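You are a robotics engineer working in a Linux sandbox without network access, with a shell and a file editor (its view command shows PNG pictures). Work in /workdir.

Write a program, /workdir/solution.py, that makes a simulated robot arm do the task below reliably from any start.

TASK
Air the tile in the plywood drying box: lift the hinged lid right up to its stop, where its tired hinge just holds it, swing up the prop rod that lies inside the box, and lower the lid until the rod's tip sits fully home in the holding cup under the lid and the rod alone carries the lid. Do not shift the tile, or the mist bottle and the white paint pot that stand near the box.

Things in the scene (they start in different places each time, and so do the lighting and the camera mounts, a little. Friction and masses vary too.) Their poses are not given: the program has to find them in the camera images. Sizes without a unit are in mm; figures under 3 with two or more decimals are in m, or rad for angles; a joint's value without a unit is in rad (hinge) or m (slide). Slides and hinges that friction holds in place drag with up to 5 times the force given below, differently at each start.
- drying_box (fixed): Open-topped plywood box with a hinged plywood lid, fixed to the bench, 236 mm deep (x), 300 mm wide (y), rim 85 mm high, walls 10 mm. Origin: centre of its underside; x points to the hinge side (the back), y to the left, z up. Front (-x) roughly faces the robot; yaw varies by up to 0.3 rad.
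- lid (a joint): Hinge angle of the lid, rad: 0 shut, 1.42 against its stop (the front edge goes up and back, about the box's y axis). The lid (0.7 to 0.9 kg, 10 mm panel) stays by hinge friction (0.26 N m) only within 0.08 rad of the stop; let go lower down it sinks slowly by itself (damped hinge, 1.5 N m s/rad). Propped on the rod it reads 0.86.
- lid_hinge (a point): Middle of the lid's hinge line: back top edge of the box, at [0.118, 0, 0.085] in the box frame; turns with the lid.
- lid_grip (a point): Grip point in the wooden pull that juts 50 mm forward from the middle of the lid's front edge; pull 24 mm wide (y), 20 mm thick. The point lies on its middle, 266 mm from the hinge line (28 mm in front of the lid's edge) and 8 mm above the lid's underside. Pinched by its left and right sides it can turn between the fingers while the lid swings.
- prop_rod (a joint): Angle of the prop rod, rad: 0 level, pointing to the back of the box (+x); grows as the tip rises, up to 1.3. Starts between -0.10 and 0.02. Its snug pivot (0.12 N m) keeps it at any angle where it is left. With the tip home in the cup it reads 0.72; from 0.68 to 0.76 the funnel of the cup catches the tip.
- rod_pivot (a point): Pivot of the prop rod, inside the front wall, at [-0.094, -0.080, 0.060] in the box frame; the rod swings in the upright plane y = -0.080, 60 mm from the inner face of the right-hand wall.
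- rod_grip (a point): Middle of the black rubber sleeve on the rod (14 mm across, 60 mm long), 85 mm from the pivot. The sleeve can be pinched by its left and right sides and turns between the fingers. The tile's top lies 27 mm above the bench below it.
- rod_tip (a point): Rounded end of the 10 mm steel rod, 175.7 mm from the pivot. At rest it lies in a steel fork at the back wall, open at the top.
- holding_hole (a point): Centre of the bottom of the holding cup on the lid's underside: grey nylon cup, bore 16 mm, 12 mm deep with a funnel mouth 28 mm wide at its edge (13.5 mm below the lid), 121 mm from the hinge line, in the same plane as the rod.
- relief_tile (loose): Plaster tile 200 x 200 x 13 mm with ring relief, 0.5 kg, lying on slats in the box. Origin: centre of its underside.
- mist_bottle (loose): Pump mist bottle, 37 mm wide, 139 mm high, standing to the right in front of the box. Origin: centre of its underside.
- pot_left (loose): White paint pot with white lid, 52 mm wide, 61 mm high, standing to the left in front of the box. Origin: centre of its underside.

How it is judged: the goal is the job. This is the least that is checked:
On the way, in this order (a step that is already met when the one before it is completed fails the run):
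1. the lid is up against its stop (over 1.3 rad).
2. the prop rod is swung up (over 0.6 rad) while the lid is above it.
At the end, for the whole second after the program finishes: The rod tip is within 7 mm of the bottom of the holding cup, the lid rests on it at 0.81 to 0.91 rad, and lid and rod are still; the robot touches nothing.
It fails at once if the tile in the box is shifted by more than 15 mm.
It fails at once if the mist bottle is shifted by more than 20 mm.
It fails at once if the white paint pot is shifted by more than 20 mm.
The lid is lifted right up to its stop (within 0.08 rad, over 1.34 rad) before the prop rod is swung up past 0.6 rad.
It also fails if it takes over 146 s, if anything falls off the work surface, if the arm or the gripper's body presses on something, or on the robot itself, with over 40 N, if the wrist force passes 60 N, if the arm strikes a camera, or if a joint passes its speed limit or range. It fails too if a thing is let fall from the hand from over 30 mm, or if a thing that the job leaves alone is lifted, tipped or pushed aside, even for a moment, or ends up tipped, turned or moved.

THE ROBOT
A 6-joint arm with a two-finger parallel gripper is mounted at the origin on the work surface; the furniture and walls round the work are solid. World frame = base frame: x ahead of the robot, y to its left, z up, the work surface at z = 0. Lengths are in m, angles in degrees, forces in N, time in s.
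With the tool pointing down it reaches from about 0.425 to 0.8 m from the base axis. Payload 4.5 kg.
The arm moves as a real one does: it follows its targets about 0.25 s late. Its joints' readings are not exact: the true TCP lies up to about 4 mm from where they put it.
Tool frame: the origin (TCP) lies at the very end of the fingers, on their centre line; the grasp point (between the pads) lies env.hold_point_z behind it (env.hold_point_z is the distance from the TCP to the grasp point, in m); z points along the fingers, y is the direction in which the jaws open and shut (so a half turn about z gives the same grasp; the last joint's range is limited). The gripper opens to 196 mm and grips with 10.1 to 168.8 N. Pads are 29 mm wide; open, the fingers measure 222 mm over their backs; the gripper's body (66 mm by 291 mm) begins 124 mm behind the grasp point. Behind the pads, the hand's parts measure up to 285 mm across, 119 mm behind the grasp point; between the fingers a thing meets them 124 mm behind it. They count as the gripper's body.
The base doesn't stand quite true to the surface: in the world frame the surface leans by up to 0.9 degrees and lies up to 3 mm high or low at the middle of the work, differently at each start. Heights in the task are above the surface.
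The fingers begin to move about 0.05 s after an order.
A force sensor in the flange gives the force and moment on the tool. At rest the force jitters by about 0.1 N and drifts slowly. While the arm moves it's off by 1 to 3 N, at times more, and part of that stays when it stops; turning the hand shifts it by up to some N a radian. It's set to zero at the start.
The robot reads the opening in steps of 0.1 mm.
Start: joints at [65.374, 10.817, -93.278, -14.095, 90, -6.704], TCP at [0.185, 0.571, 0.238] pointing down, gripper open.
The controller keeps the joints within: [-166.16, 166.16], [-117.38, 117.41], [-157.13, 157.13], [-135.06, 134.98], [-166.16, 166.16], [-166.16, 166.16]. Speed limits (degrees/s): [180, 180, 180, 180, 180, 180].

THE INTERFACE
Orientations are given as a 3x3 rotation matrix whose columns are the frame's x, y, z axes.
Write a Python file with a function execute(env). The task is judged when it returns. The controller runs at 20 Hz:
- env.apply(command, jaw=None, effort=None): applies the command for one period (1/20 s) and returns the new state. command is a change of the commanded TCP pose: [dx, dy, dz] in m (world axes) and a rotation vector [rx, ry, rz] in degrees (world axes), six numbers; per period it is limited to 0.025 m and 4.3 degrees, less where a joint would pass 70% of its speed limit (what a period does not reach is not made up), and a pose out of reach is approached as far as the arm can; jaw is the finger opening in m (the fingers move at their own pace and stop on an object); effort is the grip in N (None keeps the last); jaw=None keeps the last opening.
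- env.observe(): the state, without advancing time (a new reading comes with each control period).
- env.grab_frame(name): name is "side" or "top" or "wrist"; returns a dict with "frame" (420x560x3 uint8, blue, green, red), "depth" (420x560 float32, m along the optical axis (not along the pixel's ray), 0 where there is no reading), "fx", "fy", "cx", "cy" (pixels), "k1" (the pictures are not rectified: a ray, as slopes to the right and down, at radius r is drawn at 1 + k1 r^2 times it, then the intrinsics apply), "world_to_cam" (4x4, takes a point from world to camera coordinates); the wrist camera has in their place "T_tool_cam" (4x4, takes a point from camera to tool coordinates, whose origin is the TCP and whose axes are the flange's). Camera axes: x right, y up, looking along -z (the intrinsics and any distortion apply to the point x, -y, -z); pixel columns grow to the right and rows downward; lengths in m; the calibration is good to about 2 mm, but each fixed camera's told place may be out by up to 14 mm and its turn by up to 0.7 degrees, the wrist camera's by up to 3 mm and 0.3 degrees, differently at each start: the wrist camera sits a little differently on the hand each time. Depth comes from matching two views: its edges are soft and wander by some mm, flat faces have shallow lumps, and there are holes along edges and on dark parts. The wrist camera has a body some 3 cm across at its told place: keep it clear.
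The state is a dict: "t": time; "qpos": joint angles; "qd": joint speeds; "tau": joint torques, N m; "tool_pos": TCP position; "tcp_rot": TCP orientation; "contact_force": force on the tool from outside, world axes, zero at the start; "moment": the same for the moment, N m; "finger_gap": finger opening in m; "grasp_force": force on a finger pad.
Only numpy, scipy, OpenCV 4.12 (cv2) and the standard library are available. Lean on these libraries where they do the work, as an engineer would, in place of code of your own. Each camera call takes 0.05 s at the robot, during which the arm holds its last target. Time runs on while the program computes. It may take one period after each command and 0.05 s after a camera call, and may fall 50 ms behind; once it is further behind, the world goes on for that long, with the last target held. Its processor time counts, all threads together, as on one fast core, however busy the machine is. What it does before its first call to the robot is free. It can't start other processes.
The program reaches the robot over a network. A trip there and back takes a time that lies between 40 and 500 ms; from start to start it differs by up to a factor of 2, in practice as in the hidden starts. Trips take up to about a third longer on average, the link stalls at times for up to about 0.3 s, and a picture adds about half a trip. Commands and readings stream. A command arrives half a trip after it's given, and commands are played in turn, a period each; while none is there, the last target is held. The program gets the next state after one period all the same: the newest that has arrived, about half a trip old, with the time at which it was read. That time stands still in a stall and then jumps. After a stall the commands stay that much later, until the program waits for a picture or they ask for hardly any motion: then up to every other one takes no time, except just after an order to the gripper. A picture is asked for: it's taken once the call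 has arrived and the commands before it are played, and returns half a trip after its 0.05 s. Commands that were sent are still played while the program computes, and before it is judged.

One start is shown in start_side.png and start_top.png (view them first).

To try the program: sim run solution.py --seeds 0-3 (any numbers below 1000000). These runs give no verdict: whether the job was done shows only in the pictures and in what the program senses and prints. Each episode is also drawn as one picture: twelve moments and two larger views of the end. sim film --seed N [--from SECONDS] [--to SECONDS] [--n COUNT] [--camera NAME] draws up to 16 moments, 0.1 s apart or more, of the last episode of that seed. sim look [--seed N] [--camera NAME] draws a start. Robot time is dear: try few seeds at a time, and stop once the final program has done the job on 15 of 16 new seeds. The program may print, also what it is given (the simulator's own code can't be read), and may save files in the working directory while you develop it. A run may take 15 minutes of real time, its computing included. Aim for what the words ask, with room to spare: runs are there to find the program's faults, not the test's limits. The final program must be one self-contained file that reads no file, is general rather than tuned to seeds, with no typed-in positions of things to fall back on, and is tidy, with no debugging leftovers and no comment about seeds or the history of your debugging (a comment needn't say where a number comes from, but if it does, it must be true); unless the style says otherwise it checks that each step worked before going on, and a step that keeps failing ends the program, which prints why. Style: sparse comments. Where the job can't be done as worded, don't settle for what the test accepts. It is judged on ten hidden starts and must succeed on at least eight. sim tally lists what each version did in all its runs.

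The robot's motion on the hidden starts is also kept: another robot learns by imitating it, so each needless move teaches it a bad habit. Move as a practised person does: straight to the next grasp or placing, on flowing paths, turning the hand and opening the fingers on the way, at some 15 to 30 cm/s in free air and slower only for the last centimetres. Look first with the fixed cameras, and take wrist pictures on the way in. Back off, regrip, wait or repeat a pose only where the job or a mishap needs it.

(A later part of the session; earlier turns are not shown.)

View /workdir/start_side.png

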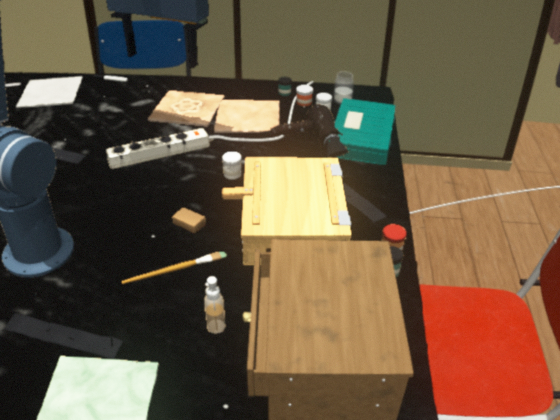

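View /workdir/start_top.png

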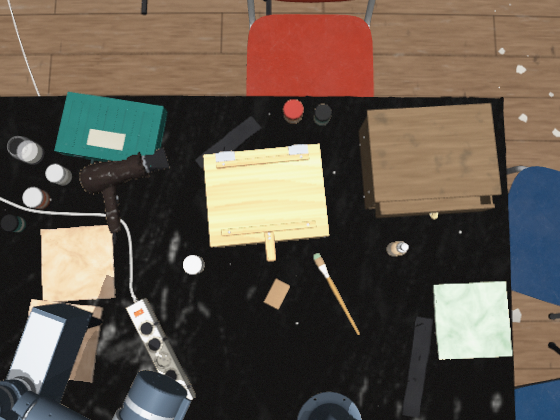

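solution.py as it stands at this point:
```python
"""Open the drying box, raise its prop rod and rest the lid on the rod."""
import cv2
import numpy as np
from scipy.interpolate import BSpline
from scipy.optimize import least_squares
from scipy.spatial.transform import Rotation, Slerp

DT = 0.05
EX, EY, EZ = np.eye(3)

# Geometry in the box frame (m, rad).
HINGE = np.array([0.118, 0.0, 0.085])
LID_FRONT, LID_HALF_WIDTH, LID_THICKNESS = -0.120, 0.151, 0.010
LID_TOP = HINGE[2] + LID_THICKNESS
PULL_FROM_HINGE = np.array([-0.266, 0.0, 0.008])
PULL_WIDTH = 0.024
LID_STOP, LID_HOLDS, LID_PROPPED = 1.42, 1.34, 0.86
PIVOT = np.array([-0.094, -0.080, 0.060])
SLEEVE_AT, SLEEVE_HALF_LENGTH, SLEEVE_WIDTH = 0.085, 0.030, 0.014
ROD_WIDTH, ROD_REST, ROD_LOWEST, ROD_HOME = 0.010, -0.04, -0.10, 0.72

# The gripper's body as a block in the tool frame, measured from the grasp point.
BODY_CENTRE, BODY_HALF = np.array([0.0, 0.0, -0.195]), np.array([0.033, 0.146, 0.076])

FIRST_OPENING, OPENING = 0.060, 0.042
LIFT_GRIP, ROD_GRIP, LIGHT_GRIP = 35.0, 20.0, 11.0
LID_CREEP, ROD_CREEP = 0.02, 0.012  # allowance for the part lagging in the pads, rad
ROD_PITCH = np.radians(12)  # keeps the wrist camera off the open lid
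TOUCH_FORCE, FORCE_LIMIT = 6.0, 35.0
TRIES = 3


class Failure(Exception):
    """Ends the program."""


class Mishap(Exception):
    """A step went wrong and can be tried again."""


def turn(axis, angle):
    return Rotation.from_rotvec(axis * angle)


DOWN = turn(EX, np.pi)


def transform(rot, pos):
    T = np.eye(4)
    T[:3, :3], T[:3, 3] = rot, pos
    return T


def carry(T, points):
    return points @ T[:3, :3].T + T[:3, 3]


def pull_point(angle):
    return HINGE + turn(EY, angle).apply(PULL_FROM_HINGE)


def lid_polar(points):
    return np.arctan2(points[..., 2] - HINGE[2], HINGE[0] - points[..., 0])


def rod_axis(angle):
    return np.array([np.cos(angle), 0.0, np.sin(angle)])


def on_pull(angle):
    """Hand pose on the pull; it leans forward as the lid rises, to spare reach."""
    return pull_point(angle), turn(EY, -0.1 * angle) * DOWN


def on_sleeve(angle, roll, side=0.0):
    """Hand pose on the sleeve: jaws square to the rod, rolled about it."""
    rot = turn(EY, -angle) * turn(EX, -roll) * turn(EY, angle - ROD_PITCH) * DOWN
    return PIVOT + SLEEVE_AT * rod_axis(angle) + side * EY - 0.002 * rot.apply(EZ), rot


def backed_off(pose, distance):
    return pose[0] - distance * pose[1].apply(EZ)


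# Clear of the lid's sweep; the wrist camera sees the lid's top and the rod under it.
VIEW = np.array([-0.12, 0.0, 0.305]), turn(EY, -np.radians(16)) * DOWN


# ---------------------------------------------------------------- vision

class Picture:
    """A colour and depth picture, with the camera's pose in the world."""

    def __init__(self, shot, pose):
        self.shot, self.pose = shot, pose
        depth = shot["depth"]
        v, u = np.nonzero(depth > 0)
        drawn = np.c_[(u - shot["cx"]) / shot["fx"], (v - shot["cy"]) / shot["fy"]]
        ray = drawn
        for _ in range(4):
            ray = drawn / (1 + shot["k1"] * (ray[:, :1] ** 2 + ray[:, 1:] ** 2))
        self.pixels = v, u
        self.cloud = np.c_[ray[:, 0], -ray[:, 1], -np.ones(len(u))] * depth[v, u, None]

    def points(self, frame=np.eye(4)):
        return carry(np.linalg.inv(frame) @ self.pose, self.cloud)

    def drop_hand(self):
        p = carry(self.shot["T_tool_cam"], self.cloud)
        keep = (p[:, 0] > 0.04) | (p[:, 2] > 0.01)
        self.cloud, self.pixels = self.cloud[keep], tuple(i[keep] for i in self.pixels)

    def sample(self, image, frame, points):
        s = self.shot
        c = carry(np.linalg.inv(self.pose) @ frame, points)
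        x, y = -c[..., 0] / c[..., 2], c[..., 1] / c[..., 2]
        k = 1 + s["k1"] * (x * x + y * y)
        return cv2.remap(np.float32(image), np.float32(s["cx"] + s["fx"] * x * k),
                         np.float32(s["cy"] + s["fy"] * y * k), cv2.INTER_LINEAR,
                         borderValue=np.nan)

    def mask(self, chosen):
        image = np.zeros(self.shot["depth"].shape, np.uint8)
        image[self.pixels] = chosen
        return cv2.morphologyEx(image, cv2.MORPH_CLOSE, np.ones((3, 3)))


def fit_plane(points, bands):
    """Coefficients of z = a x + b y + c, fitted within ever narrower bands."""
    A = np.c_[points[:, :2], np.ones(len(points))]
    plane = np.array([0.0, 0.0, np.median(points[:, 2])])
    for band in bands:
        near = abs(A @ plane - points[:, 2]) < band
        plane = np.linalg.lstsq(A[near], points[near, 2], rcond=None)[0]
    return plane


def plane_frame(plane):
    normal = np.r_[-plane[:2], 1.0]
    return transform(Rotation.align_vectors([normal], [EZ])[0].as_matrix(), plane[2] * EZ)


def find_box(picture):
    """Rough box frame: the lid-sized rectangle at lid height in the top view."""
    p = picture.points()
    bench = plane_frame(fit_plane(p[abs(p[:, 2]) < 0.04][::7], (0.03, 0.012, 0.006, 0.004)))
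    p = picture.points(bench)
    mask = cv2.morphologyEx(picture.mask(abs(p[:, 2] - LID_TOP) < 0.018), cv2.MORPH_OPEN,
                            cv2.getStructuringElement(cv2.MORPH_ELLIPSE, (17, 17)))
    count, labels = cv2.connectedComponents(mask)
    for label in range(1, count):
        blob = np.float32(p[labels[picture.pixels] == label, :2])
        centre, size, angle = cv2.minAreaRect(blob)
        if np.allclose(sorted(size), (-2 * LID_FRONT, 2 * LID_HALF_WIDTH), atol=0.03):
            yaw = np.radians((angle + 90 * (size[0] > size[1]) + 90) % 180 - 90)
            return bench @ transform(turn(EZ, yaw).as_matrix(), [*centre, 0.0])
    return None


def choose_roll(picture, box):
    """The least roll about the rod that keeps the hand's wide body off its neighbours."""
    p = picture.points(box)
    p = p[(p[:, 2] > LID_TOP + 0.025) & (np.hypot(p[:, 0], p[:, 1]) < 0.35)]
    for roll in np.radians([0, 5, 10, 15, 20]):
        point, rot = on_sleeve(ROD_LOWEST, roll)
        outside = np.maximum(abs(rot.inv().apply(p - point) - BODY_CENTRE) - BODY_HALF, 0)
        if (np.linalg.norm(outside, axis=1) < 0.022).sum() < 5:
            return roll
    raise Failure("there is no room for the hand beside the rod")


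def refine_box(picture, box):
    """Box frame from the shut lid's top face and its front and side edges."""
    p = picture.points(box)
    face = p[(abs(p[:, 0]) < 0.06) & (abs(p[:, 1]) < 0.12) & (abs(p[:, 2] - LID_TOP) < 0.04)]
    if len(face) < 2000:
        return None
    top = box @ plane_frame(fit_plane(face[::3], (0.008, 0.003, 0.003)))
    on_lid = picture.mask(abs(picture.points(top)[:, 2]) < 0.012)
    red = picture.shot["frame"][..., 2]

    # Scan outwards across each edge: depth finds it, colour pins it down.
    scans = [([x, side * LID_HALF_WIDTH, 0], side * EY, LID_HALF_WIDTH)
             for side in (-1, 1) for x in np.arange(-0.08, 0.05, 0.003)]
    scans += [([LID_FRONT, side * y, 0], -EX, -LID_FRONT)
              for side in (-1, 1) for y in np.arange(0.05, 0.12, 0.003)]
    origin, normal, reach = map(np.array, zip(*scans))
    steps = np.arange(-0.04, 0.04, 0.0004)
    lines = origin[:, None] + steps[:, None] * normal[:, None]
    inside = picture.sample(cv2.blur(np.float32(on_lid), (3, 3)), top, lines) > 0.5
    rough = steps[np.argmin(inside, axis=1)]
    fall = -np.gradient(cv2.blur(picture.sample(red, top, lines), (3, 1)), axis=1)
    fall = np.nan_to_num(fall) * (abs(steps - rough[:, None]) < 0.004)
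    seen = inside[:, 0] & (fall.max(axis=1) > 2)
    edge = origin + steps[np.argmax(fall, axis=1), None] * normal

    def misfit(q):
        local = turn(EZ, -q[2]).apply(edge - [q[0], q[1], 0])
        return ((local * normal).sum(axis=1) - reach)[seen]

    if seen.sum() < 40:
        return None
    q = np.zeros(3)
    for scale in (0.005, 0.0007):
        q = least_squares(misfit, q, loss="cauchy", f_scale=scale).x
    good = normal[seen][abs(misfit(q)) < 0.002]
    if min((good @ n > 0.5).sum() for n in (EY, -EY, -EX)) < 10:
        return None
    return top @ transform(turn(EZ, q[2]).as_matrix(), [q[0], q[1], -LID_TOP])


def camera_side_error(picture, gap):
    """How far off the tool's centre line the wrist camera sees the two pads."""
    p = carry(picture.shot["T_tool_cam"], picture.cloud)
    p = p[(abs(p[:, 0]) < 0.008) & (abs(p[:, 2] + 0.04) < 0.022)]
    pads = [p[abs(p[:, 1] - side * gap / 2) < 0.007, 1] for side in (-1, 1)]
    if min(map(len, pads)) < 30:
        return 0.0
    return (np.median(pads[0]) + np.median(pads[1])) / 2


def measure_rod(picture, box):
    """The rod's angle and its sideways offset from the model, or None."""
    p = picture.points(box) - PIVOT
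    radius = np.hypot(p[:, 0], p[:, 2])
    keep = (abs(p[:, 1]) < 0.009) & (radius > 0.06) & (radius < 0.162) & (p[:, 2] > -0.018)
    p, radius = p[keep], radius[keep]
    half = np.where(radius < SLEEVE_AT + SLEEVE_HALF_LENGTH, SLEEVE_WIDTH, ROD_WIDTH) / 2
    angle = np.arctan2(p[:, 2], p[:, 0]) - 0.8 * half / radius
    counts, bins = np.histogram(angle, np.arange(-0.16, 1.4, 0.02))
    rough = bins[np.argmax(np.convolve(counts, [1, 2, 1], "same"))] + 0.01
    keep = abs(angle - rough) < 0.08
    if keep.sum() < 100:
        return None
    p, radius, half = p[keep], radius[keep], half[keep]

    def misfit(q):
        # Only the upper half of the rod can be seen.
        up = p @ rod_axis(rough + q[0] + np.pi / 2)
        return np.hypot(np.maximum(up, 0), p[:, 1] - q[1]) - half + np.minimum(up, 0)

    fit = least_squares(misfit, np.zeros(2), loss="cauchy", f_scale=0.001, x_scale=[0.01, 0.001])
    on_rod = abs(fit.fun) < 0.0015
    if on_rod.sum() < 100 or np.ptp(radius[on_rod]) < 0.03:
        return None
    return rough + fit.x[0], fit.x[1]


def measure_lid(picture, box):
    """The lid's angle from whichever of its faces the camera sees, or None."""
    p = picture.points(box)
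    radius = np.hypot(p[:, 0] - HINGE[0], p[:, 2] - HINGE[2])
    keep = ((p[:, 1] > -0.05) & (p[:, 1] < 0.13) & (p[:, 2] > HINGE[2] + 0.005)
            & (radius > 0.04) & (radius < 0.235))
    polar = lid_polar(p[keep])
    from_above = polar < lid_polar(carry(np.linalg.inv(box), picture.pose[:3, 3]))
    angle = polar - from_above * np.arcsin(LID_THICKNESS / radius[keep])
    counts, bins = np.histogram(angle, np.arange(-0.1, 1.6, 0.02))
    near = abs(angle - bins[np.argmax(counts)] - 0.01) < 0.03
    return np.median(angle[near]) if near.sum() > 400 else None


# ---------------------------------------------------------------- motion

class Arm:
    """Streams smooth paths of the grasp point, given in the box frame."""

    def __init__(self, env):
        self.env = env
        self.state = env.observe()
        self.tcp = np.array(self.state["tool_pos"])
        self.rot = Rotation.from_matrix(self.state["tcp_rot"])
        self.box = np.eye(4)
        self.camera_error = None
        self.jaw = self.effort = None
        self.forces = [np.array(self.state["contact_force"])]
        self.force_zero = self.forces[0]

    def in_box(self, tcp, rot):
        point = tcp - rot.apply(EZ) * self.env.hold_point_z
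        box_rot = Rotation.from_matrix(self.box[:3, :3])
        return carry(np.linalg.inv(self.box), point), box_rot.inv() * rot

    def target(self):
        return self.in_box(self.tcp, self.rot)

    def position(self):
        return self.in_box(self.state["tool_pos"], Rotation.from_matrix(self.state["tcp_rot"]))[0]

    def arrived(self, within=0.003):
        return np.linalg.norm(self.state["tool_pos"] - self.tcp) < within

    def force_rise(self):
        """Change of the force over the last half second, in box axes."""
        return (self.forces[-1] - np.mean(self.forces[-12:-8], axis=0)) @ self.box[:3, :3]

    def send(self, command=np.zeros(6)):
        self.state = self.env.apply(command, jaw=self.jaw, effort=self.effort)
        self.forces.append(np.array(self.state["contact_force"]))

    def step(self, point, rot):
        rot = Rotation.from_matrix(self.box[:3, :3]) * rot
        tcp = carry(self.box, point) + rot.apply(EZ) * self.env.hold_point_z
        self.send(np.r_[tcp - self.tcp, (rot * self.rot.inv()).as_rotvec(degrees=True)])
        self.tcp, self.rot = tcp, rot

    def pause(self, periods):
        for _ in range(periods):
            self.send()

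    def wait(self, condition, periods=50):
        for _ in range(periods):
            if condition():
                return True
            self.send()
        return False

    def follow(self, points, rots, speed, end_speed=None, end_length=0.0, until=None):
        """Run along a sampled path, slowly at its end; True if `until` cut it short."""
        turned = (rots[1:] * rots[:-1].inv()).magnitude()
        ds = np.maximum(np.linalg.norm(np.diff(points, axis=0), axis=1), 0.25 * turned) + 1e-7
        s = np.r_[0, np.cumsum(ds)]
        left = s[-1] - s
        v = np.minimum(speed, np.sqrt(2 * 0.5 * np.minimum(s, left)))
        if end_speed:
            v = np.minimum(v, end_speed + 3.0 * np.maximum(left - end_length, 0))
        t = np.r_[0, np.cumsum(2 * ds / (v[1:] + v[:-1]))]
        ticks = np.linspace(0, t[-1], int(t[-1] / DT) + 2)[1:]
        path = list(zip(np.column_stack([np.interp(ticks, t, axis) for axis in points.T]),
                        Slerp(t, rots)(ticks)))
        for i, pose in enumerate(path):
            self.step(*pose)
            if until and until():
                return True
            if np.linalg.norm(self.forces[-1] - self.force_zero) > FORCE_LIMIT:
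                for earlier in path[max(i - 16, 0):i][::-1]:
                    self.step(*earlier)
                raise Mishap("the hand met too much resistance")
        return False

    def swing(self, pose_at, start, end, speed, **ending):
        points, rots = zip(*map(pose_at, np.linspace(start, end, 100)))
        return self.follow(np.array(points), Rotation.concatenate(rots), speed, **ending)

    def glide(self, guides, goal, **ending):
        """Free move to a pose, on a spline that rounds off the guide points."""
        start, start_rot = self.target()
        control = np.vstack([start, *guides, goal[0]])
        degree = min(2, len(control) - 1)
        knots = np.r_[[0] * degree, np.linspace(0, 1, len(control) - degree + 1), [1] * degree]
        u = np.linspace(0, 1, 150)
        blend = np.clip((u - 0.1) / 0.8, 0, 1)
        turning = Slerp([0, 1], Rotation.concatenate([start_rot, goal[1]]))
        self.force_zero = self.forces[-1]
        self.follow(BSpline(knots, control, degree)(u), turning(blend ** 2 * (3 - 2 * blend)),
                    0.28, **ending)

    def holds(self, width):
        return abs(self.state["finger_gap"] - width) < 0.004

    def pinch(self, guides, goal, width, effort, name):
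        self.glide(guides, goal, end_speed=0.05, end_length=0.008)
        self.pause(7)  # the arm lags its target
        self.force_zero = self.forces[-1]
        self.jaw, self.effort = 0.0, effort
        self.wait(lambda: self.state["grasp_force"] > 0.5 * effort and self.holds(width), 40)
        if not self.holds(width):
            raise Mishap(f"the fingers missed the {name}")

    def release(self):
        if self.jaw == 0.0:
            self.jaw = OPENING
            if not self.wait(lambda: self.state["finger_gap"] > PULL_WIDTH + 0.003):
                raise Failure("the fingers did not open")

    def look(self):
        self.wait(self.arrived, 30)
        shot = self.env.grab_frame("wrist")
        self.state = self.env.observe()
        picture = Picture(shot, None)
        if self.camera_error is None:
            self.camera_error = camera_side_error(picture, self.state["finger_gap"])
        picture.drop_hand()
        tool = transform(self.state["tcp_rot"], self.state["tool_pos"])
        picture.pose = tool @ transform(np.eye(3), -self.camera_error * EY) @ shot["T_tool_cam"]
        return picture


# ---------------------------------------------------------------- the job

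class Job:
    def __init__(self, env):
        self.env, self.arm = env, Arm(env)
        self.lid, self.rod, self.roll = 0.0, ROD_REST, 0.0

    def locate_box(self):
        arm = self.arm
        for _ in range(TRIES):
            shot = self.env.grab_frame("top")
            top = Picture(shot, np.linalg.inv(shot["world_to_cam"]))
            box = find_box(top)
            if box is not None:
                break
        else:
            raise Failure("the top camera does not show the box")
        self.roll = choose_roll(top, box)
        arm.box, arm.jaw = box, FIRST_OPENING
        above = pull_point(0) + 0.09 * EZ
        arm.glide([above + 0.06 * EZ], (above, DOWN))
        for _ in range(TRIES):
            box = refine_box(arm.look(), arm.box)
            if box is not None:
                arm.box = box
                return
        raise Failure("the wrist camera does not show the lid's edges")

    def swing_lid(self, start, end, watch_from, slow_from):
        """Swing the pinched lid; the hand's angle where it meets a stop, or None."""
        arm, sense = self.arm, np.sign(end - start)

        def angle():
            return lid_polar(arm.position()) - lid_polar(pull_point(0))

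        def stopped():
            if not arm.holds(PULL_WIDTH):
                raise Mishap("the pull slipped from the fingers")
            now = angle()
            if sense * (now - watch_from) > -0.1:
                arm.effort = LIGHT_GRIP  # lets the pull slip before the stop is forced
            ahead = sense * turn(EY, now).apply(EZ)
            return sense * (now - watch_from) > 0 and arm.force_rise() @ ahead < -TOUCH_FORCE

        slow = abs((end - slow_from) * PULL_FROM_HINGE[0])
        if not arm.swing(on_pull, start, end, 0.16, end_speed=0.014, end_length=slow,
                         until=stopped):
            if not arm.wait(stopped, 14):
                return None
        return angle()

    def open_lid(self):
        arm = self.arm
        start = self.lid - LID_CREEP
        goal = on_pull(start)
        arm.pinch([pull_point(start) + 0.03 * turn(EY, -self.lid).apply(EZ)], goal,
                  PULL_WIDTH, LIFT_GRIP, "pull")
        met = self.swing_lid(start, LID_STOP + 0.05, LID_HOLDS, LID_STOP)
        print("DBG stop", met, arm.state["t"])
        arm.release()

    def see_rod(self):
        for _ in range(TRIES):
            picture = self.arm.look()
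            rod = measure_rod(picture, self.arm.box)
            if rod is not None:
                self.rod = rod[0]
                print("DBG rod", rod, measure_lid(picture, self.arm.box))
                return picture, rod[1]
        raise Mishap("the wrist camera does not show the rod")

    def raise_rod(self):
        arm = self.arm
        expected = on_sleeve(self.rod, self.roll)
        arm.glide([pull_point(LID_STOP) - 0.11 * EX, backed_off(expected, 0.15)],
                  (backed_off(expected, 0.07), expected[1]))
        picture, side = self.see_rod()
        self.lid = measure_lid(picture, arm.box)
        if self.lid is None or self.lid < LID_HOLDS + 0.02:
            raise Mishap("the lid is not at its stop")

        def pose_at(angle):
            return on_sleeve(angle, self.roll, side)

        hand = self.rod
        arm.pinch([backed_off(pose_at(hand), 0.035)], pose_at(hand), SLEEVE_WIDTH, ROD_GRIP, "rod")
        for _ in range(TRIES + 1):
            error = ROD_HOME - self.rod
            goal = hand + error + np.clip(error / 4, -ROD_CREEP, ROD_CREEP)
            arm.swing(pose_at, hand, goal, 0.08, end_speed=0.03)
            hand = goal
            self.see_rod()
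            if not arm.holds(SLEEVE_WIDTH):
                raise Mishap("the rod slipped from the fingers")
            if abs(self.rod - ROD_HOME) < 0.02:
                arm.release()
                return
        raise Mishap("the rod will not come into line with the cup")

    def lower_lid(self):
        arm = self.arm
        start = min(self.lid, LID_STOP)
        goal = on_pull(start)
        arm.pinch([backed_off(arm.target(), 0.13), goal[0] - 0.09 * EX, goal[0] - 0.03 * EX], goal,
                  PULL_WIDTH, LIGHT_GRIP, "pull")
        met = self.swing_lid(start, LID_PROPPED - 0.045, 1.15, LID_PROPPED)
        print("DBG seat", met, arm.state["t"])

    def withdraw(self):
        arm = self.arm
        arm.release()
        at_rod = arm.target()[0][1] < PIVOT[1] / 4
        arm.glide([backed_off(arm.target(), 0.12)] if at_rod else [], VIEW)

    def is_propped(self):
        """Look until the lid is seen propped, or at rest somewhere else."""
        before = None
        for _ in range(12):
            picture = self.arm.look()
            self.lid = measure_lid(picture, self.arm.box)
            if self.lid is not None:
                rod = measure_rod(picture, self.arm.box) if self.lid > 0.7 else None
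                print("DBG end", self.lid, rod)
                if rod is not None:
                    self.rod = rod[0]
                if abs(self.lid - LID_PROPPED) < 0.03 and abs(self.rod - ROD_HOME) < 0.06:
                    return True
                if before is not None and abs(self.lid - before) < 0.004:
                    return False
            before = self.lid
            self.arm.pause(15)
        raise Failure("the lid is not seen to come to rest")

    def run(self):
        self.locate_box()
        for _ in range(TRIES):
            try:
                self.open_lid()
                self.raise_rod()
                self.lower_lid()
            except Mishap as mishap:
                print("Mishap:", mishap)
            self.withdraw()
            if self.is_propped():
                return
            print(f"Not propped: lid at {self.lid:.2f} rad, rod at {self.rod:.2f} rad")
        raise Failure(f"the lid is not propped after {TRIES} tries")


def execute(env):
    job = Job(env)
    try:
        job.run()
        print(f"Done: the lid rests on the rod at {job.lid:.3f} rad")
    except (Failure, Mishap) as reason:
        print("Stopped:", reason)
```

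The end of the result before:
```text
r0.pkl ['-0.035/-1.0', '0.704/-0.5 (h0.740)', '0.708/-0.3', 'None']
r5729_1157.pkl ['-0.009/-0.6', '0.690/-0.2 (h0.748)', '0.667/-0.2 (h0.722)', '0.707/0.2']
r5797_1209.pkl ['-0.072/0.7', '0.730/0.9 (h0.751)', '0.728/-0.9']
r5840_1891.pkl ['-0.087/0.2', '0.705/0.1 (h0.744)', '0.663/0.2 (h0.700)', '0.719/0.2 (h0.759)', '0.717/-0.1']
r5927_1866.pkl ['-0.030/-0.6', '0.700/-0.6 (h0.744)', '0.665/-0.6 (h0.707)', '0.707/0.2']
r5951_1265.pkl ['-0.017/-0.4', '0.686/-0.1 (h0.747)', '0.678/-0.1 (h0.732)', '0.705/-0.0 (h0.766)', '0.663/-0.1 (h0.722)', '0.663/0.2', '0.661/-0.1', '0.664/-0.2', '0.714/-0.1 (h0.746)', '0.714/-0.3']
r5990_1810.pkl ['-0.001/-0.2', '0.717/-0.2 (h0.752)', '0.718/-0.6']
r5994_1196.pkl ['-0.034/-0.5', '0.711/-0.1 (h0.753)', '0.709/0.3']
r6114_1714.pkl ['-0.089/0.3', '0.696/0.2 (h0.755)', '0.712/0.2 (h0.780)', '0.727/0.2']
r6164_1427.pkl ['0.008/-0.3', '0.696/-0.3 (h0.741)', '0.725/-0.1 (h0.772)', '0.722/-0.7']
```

```bash
cd /workdir; sed -i 's/LID_CREEP, ROD_CREEP = 0.02, 0.012/LID_CREEP, ROD_CREEP = 0.02, 0.026/' solution.py; cd dev
cat > fa.txt <<'E'

_rr=Job.raise_rod
def rr(self):
    global ROD_HOME
    if not hasattr(self,'f'): self.f=1; ROD_HOME=0.80
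    try: _rr(self)
    finally: ROD_HOME=0.72
Job.raise_rod=rr
E
cat > fb.txt <<'E'

_sl=Job.swing_lid
def sl(self,a,b,c,d):
    if not hasattr(self,'f'):
        self.f=1; self.arm.swing(on_pull,a,0.7,0.16); self.arm.pause(6); raise Mishap('injected drop')
    return _sl(self,a,b,c,d)
Job.swing_lid=sl
_p=Arm.pinch
def p(self,guides,goal,w,e,name):
    if name=='rod' and not hasattr(self,'f'):
        self.f=1; goal=(backed_off(goal,0.03),goal[1])
    _p(self,guides,goal,w,e,name)
Arm.pinch=p
E
cat ../solution.py fa.txt wrap.py > fa.py; cat ../solution.py fb.txt wrap.py > fb.py; sim run fa.py --seeds 9; sim run fb.py --seeds 10
```

```text
seed 9: ran (48.4 s, 0.46 s of it while the program computed)
  peaks (forces smoothed over 0.04 s; joint_speed as a share of its limit): {'wrist_N': 23.24, 'joint_speed': 0.38}
  printed:
    DBG stop 1.4370810610973477 10.475
    DBG rod (np.float64(-0.10137997895299256), np.float64(-0.0005464665486512265)) 1.4074174514107967
    DBG rod (np.float64(0.7977301066462791), np.float64(-0.0003253691643228341)) 1.411339005764971
    DBG seat 0.9128726642697823 23.5833
    DBG end 0.9333521335223911 (np.float64(0.7966515901933655), np.float64(0.0007293320478118177))
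    DBG end 0.933473363747233 (np.float64(0.796724813831566), np.float64(0.0005195125686775553))
    Not propped: lid at 0.93 rad, rod at 0.80 rad
    DBG stop 1.4146152438193134 31.4917
    DBG rod (np.float64(0.7935725199004694), np.float64(-0.00020997907285336606)) 1.4106936893434991
    DBG rod (np.float64(0.7034505985862874), np.float64(-0.00013736361846642965)) 1.4122838717746822
    DBG seat 0.8368456875800897 44.4
    DBG end 0.8541121619843073 (np.float64(0.7043182905999291), np.float64(0.000672992296907446))
    Done: the lid rests on the rod at 0.854 rad
    box [ 0.613  0.12  -0.003] 0.17 cam 0.0014373089798325172 roll 14.999999999999998
    saved 6133_1202
seed 9 drawn, picture: /workdir/dev/pics/film_16_9.png
1 run
seed 10: ran (56.43 s, 0.92 s of it while the program computed)
  peaks (forces smoothed over 0.04 s; joint_speed as a share of its limit): {'wrist_N': 25.99, 'joint_speed': 0.35}
  printed:
    Mishap: injected drop
    DBG end 0.035000994338946316 None
    DBG end -0.008185728263260923 None
    DBG end -0.008430612355159725 None
    Not propped: lid at -0.01 rad, rod at -0.04 rad
    DBG stop 1.4171785339391751 21.3167
    DBG rod (np.float64(-0.04883853860984377), np.float64(-0.0009480279301622097)) 1.4335024051934857
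    Mishap: the fingers missed the rod
    DBG end 1.427186960924451 (np.float64(-0.058650185791832524), np.float64(-0.0005438522528383795))
    DBG end 1.4248754004767201 (np.float64(-0.06048293607424545), np.float64(-0.0007103133528328594))
    Not propped: lid at 1.42 rad, rod at -0.06 rad
    DBG stop 1.404898668493348 36.325
    DBG rod (np.float64(-0.0492337377327423), np.float64(-0.0010773524348850739)) 1.4343005666037243
    DBG rod (np.float64(0.7413370998965025), np.float64(-0.0005931770619738433)) 1.4326048716377688
    DBG rod (np.float64(0.7342696337494868), np.float64(-0.000624667212618435)) 1.4412543762904186
    DBG seat 0.8550954632906559 51.8417
    DBG end 0.8582839363487674 (np.float64(0.7132416588633106), np.float64(-0.0005048189640798933))
    Done: the lid rests on the rod at 0.858 rad
    box [ 0.615  0.113 -0.005] -0.2 cam -0.0018259927788610193 roll 10.0
    saved 6151_1132
seed 10 drawn, picture: /workdir/dev/pics/film_17_10.png
1 run
```

```bash
cd /workdir/dev; cat > t4.py <<'E'
import sys,pickle,glob; sys.path.insert(0,'..')
from solution import *
# clearance of hand body / camera from the open lid, and of body from neighbours, along logged paths
for fn in sorted(glob.glob('r?*_*.pkl')):
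    d=pickle.load(open(fn,'rb')); f=d['pics'][0][1]; top=Picture(f,np.linalg.inv(f['world_to_cam'])); o=top.points(find_box(top)); o=o[(o[:,2]>.12)&(np.hypot(o[:,0],o[:,1])<.35)]
    X,Y=np.meshgrid(np.arange(-.24,0,.01),np.arange(-.15,.151,.01)); L=np.c_[X.ravel(),Y.ravel(),0*X.ravel()]; L=np.vstack([L,[[-.29,.012,0],[-.29,-.012,0],[-.26,0,0]]]); L=HINGE+turn(EY,1.42).apply(L)
    m=[9,9,9];q3=[];zt=9;v=[]
    for s,c,jaw,f0,B,tcp in d['log'][80:]:
        T=np.linalg.inv(transform(s['tcp_rot'],s['tool_pos']))@B
        dist=lambda p:np.linalg.norm(np.maximum(abs(carry(T,p)+[0,0,.0115]-BODY_CENTRE)-BODY_HALF,0),axis=1)
        m[0]=min(m[0],np.sort(dist(o))[4]); q3.append(s['qpos'][2])
        Ti=np.linalg.inv(T)
        if Ti[1,3]<-.01:
            m[1]=min(m[1],dist(L).min()); m[2]=min(m[2],np.linalg.norm(carry(T,L)-[.078,.009,-.245],axis=1).min())
            g=s['finger_gap']/2+.013; zt=min(zt,carry(Ti,np.array([[a,b,0] for a in(-.0145,.0145) for b in(-g,g)]))[:,2].min())
    print(fn,'neigh/body-lid/cam-lid',np.round(m,3),'tipz %.3f'%zt,'q3',round(min(q3)),round(max(q3)))
E
python3 t4.py; sim film --seed 9 --from 11 --to 24 --n 16
```

```text
r5729_1157.pkl neigh/body-lid/cam-lid [0.043 0.086 0.064] tipz 0.041 q3 -140 -77
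r5797_1209.pkl neigh/body-lid/cam-lid [0.028 0.093 0.065] tipz 0.042 q3 -135 -75
r5840_1891.pkl neigh/body-lid/cam-lid [0.055 0.092 0.065] tipz 0.041 q3 -133 -67
r5927_1866.pkl neigh/body-lid/cam-lid [0.041 0.092 0.065] tipz 0.046 q3 -132 -63
r5951_1265.pkl neigh/body-lid/cam-lid [0.039 0.091 0.065] tipz 0.043 q3 -133 -67
r5990_1810.pkl neigh/body-lid/cam-lid [0.056 0.092 0.065] tipz 0.048 q3 -130 -67
r5994_1196.pkl neigh/body-lid/cam-lid [0.028 0.093 0.065] tipz 0.045 q3 -131 -69
r6114_1714.pkl neigh/body-lid/cam-lid [0.046 0.093 0.065] tipz 0.040 q3 -129 -64
r6133_1202.pkl neigh/body-lid/cam-lid [0.026 0.087 0.065] tipz 0.032 q3 -132 -63
r6151_1132.pkl neigh/body-lid/cam-lid [0.027 0.092 0.065] tipz 0.039 q3 -130 -65
r6164_1427.pkl neigh/body-lid/cam-lid [0.026 0.093 0.065] tipz 0.049 q3 -127 -63
picture: /workdir/dev/pics/part_0_9.png
```

View /workdir/dev/pics/part_0_9.png

```bash
cd /workdir; python3 - <<'E'
import re
s=open('solution.py').read()
s=re.sub(r' *print\("DBG.*\n','',s)
s=s.replace("        met = self.swing_lid(","        self.swing_lid(")
s=s.replace('''"""Swing the pinched lid; the hand's angle where it meets a stop, or None."""''','''"""Swing the pinched lid until it is felt to stop, at most as far as `end`."""''')
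s=s.replace('''        def angle():
            return lid_polar(arm.position()) - lid_polar(pull_point(0))

''','').replace("now = angle()","now = lid_polar(arm.position()) - lid_polar(pull_point(0))")
s=s.replace('''            if not arm.wait(stopped, 14):
                return None
        return angle()
''','''            arm.wait(stopped, 14)
''')
s=s.replace('''        goal = on_pull(start)
        arm.pinch([pull_point(start) + 0.03 * turn(EY, -self.lid).apply(EZ)], goal,
''','''        arm.pinch([pull_point(start) + 0.03 * turn(EY, -self.lid).apply(EZ)], on_pull(start),
''')
s=s.replace('''        self.lid = measure_lid(picture, arm.box)
        if self.lid is None or self.lid < LID_HOLDS + 0.02:
            raise Mishap("the lid is not at its stop")
''','''        self.lid = measure_lid(picture, arm.box)
        if self.lid is None or self.lid < LID_HOLDS + 0.02:
            raise Mishap("the lid is not at its stop")
''')
s=s.replace("abs(self.rod - ROD_HOME) < 0.02:","abs(self.rod - ROD_HOME) < 0.023:")
open('solution.py','w').write(s)
E
sed -n '/the job/,$p' solution.py; awk 'length>100' solution.py
```

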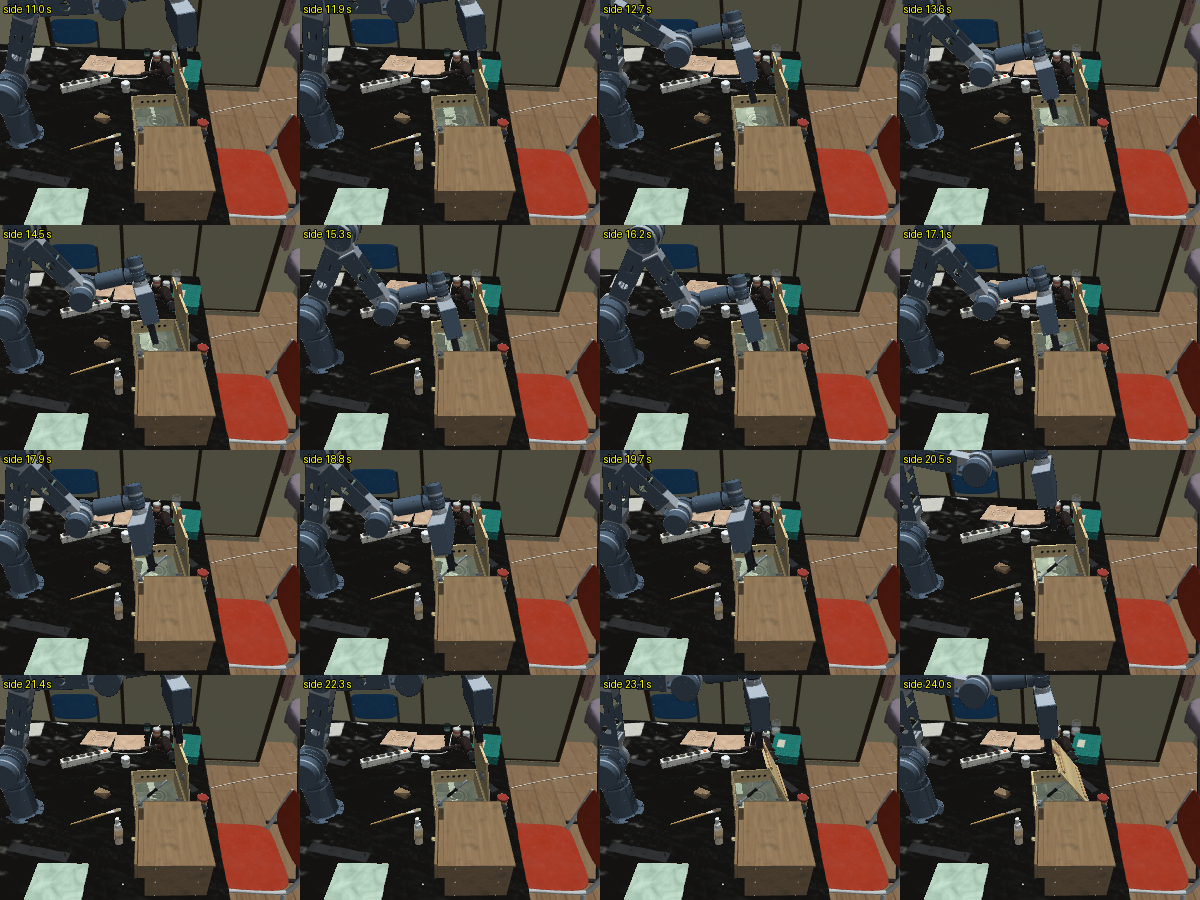

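```text
# ---------------------------------------------------------------- the job

class Job:
    def __init__(self, env):
        self.env, self.arm = env, Arm(env)
        self.lid, self.rod, self.roll = 0.0, ROD_REST, 0.0

    def locate_box(self):
        arm = self.arm
        for _ in range(TRIES):
            shot = self.env.grab_frame("top")
            top = Picture(shot, np.linalg.inv(shot["world_to_cam"]))
            box = find_box(top)
            if box is not None:
                break
        else:
            raise Failure("the top camera does not show the box")
        self.roll = choose_roll(top, box)
        arm.box, arm.jaw = box, FIRST_OPENING
        above = pull_point(0) + 0.09 * EZ
        arm.glide([above + 0.06 * EZ], (above, DOWN))
        for _ in range(TRIES):
            box = refine_box(arm.look(), arm.box)
            if box is not None:
                arm.box = box
                return
        raise Failure("the wrist camera does not show the lid's edges")

    def swing_lid(self, start, end, watch_from, slow_from):
        """Swing the pinched lid until it is felt to stop, at most as far as `end`."""
        arm, sense = self.arm, np.sign(end - start)

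        def stopped():
            if not arm.holds(PULL_WIDTH):
                raise Mishap("the pull slipped from the fingers")
            now = lid_polar(arm.position()) - lid_polar(pull_point(0))
            if sense * (now - watch_from) > -0.1:
                arm.effort = LIGHT_GRIP  # lets the pull slip before the stop is forced
            ahead = sense * turn(EY, now).apply(EZ)
            return sense * (now - watch_from) > 0 and arm.force_rise() @ ahead < -TOUCH_FORCE

        slow = abs((end - slow_from) * PULL_FROM_HINGE[0])
        if not arm.swing(on_pull, start, end, 0.16, end_speed=0.014, end_length=slow,
                         until=stopped):
            arm.wait(stopped, 14)

    def open_lid(self):
        arm = self.arm
        start = self.lid - LID_CREEP
        arm.pinch([pull_point(start) + 0.03 * turn(EY, -self.lid).apply(EZ)], on_pull(start),
                  PULL_WIDTH, LIFT_GRIP, "pull")
        self.swing_lid(start, LID_STOP + 0.05, LID_HOLDS, LID_STOP)
        arm.release()

    def see_rod(self):
        for _ in range(TRIES):
            picture = self.arm.look()
            rod = measure_rod(picture, self.arm.box)
            if rod is not None:
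                self.rod = rod[0]
                return picture, rod[1]
        raise Mishap("the wrist camera does not show the rod")

    def raise_rod(self):
        arm = self.arm
        expected = on_sleeve(self.rod, self.roll)
        arm.glide([pull_point(LID_STOP) - 0.11 * EX, backed_off(expected, 0.15)],
                  (backed_off(expected, 0.07), expected[1]))
        picture, side = self.see_rod()
        self.lid = measure_lid(picture, arm.box)
        if self.lid is None or self.lid < LID_HOLDS + 0.02:
            raise Mishap("the lid is not at its stop")

        def pose_at(angle):
            return on_sleeve(angle, self.roll, side)

        hand = self.rod
        arm.pinch([backed_off(pose_at(hand), 0.035)], pose_at(hand), SLEEVE_WIDTH, ROD_GRIP, "rod")
        for _ in range(TRIES + 1):
            error = ROD_HOME - self.rod
            goal = hand + error + np.clip(error / 4, -ROD_CREEP, ROD_CREEP)
            arm.swing(pose_at, hand, goal, 0.08, end_speed=0.03)
            hand = goal
            self.see_rod()
            if not arm.holds(SLEEVE_WIDTH):
                raise Mishap("the rod slipped from the fingers")
            if abs(self.rod - ROD_HOME) < 0.023:
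                arm.release()
                return
        raise Mishap("the rod will not come into line with the cup")

    def lower_lid(self):
        arm = self.arm
        start = min(self.lid, LID_STOP)
        goal = on_pull(start)
        arm.pinch([backed_off(arm.target(), 0.13), goal[0] - 0.09 * EX, goal[0] - 0.03 * EX], goal,
                  PULL_WIDTH, LIGHT_GRIP, "pull")
        self.swing_lid(start, LID_PROPPED - 0.045, 1.15, LID_PROPPED)

    def withdraw(self):
        arm = self.arm
        arm.release()
        at_rod = arm.target()[0][1] < PIVOT[1] / 4
        arm.glide([backed_off(arm.target(), 0.12)] if at_rod else [], VIEW)

    def is_propped(self):
        """Look until the lid is seen propped, or at rest somewhere else."""
        before = None
        for _ in range(12):
            picture = self.arm.look()
            self.lid = measure_lid(picture, self.arm.box)
            if self.lid is not None:
                rod = measure_rod(picture, self.arm.box) if self.lid > 0.7 else None
                if rod is not None:
                    self.rod = rod[0]
                if abs(self.lid - LID_PROPPED) < 0.03 and abs(self.rod - ROD_HOME) < 0.06:
                    return True
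                if before is not None and abs(self.lid - before) < 0.004:
                    return False
            before = self.lid
            self.arm.pause(15)
        raise Failure("the lid is not seen to come to rest")

    def run(self):
        self.locate_box()
        for _ in range(TRIES):
            try:
                self.open_lid()
                self.raise_rod()
                self.lower_lid()
            except Mishap as mishap:
                print("Mishap:", mishap)
            self.withdraw()
            if self.is_propped():
                return
            print(f"Not propped: lid at {self.lid:.2f} rad, rod at {self.rod:.2f} rad")
        raise Failure(f"the lid is not propped after {TRIES} tries")


def execute(env):
    job = Job(env)
    try:
        job.run()
        print(f"Done: the lid rests on the rod at {job.lid:.3f} rad")
    except (Failure, Mishap) as reason:
        print("Stopped:", reason)
```

```bash
cd /workdir; sed -i 's/LID_STOP + 0.05, LID_HOLDS, LID_STOP)/LID_STOP + 0.05, LID_HOLDS + 0.04, LID_STOP)/' solution.py; sim run solution.py --seeds 100-107
```

```text
seed 100: ran (30.91 s, 0.64 s of it while the program computed)
  peaks (forces smoothed over 0.04 s; joint_speed as a share of its limit): {'wrist_N': 27.26, 'joint_speed': 0.39}
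  printed:
    Done: the lid rests on the rod at 0.853 rad
seed 101: ran (29.83 s, 0.59 s of it while the program computed)
  peaks (forces smoothed over 0.04 s; joint_speed as a share of its limit): {'wrist_N': 24.25, 'joint_speed': 0.35}
  printed:
    Done: the lid rests on the rod at 0.851 rad
seed 102: ran (26.78 s, 0.5 s of it while the program computed)
  peaks (forces smoothed over 0.04 s; joint_speed as a share of its limit): {'wrist_N': 23.67, 'joint_speed': 0.36}
  printed:
    Done: the lid rests on the rod at 0.859 rad
seed 103: ran (27.94 s, 0.71 s of it while the program computed)
  peaks (forces smoothed over 0.04 s; joint_speed as a share of its limit): {'wrist_N': 24.12, 'joint_speed': 0.42}
  printed:
    Done: the lid rests on the rod at 0.854 rad
seed 104: ran (30.95 s, 0.26 s of it while the program computed)
  peaks (forces smoothed over 0.04 s; joint_speed as a share of its limit): {'wrist_N': 25.35, 'joint_speed': 0.39}
  printed:
    Done: the lid rests on the rod at 0.854 rad
seed 105: ran (29.53 s, 0.26 s of it while the program computed)
  peaks (forces smoothed over 0.04 s; joint_speed as a share of its limit): {'wrist_N': 23.89, 'joint_speed': 0.38}
  printed:
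    Done: the lid rests on the rod at 0.855 rad
seed 106: ran (28.04 s, 0.22 s of it while the program computed)
  peaks (forces smoothed over 0.04 s; joint_speed as a share of its limit): {'wrist_N': 22.47, 'joint_speed': 0.34}
  printed:
    Done: the lid rests on the rod at 0.854 rad
seed 107: ran (28.98 s, 0.28 s of it while the program computed)
  peaks (forces smoothed over 0.04 s; joint_speed as a share of its limit): {'wrist_N': 20.55, 'joint_speed': 0.36}
  printed:
    Done: the lid rests on the rod at 0.860 rad
seed 100 drawn, picture: /workdir/pics/film_25_100.png
seed 101 drawn, picture: /workdir/pics/film_25_101.png
seed 102 drawn, picture: /workdir/pics/film_25_102.png
seed 103 drawn, picture: /workdir/pics/film_25_103.png
seed 104 drawn, picture: /workdir/pics/film_25_104.png
seed 105 drawn, picture: /workdir/pics/film_25_105.png
seed 106 drawn, picture: /workdir/pics/film_25_106.png
seed 107 drawn, picture: /workdir/pics/film_25_107.png
8 run
```

```bash
cd /workdir; sim run solution.py --seeds 108-115 | grep -v drawn; sim tally; python3 - <<'E'
import cv2,glob,numpy as np
fs=sorted(glob.glob('pics/film_*_1??.png'),key=lambda f:f[-7:])
im=[cv2.resize(cv2.imread(f)[675:,:600],(480,360)) for f in fs]
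cv2.imwrite('dev/a.png',np.vstack([np.hstack(im[i:i+4]) for i in range(0,16,4)]))
E
```

View /workdir/dev/a.png

```text
seed 108: ran (27.63 s, 0.38 s of it while the program computed)
  peaks (forces smoothed over 0.04 s; joint_speed as a share of its limit): {'wrist_N': 25.14, 'joint_speed': 0.37}
  printed:
    Done: the lid rests on the rod at 0.854 rad
seed 109: ran (28.57 s, 0.55 s of it while the program computed)
  peaks (forces smoothed over 0.04 s; joint_speed as a share of its limit): {'wrist_N': 24.44, 'joint_speed': 0.38}
  printed:
    Done: the lid rests on the rod at 0.856 rad
seed 110: ran (27.97 s, 0.49 s of it while the program computed)
  peaks (forces smoothed over 0.04 s; joint_speed as a share of its limit): {'wrist_N': 23.35, 'joint_speed': 0.36}
  printed:
    Done: the lid rests on the rod at 0.853 rad
seed 111: ran (28.42 s, 0.61 s of it while the program computed)
  peaks (forces smoothed over 0.04 s; joint_speed as a share of its limit): {'wrist_N': 24.39, 'joint_speed': 0.38}
  printed:
    Done: the lid rests on the rod at 0.859 rad
seed 112: ran (26.68 s, 0.13 s of it while the program computed)
  peaks (forces smoothed over 0.04 s; joint_speed as a share of its limit): {'wrist_N': 27.01, 'joint_speed': 0.37}
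  printed:
    Done: the lid rests on the rod at 0.853 rad
seed 113: ran (28.48 s, 0.17 s of it while the program computed)
  peaks (forces smoothed over 0.04 s; joint_speed as a share of its limit): {'wrist_N': 24.53, 'joint_speed': 0.37}
  printed:
    Done: the lid rests on the rod at 0.862 rad
seed 114: ran (28.32 s, 0.2 s of it while the program computed)
  peaks (forces smoothed over 0.04 s; joint_speed as a share of its limit): {'wrist_N': 24.56, 'joint_speed': 0.38}
  printed:
    Done: the lid rests on the rod at 0.860 rad
seed 115: ran (27.67 s, 0.37 s of it while the program computed)
  peaks (forces smoothed over 0.04 s; joint_speed as a share of its limit): {'wrist_N': 24.11, 'joint_speed': 0.36}
  printed:
    Done: the lid rests on the rod at 0.868 rad
8 run
version 1, dev/p0.py: 4 runs, on seeds 0-3; peak wrist force 0 N, highest fall 0 mm, largest shift of a thing to be left alone 0 mm
version 2, p1.py: 1 runs, on seeds 0; peak wrist force 1 N, highest fall 0 mm, largest shift of a thing to be left alone 0 mm
version 3, logged.py: 1 runs, on seeds 1; peak wrist force 48 N, highest fall 0 mm, largest shift of a thing to be left alone 0 mm
version 4, logged.py: 3 runs, on seeds 0-2; peak wrist force 25 N, highest fall 0 mm, largest shift of a thing to be left alone 0 mm
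version 5, logged.py: 6 runs, on seeds 3-8; peak wrist force 27 N, highest fall 0 mm, largest shift of a thing to be left alone 0 mm
version 6, fa.py: 1 runs, on seeds 9; peak wrist force 23 N, highest fall 0 mm, largest shift of a thing to be left alone 0 mm
version 7, fb.py: 1 runs, on seeds 10; peak wrist force 26 N, highest fall 0 mm, largest shift of a thing to be left alone 0 mm
version 8, solution.py as it stands: 16 runs, on seeds 100-115; peak wrist force 27 N, highest fall 0 mm, largest shift of a thing to be left alone 0 mm
```

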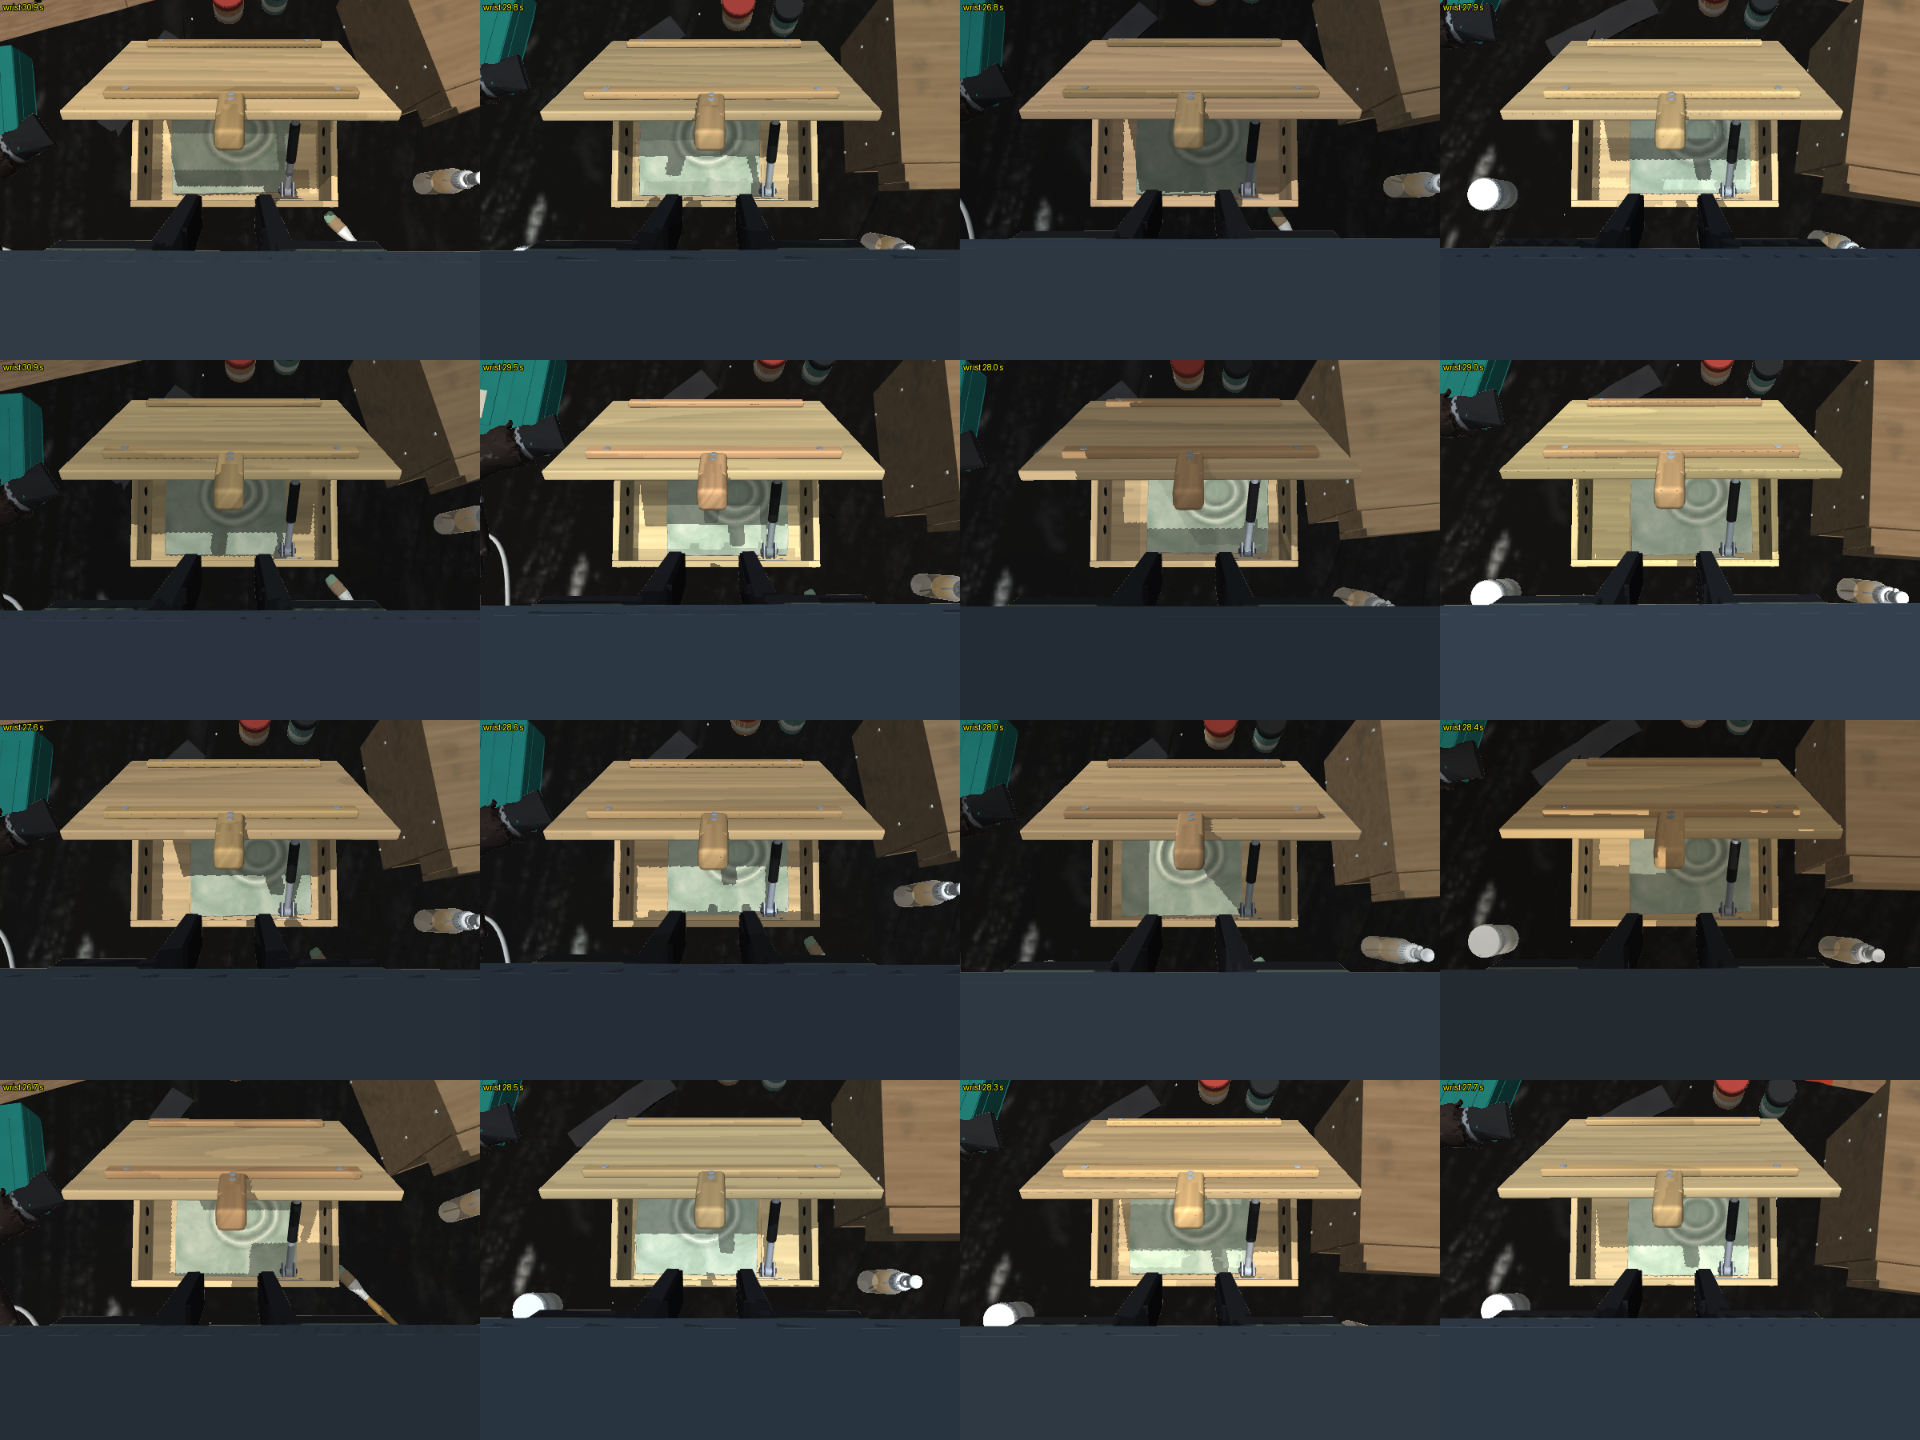

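```bash
cd /workdir; grep -n -i -E "dbg|seed|pickle|open\(" solution.py; grep -n -E '#|print' solution.py; for n in $(grep -oE '\b[A-Z][A-Z_]{2,}\b' solution.py | sort | uniq -u); do echo once: $n; done; wc -l solution.py
```

```text
11:# Geometry in the box frame (m, rad).
22:# The gripper's body as a block in the tool frame, measured from the grasp point.
27:LID_CREEP, ROD_CREEP = 0.02, 0.026  # allowance for the part lagging in the pads, rad
28:ROD_PITCH = np.radians(12)  # keeps the wrist camera off the open lid
85:# Clear of the lid's sweep; the wrist camera sees the lid's top and the rod under it.
89:# ---------------------------------------------------------------- vision
182:    # Scan outwards across each edge: depth finds it, colour pins it down.
238:        # Only the upper half of the rod can be seen.
263:# ---------------------------------------------------------------- motion
363:        self.pause(7)  # the arm lags its target
389:# ---------------------------------------------------------------- the job
426:                arm.effort = LIGHT_GRIP  # lets the pull slip before the stop is forced
520:                print("Mishap:", mishap)
524:            print(f"Not propped: lid at {self.lid:.2f} rad, rod at {self.rod:.2f} rad")
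532:        print(f"Done: the lid rests on the rod at {job.lid:.3f} rad")
534:        print("Stopped:", reason)
once: INTER_LINEAR
once: MORPH_CLOSE
once: MORPH_ELLIPSE
once: MORPH_OPEN
534 solution.py
```

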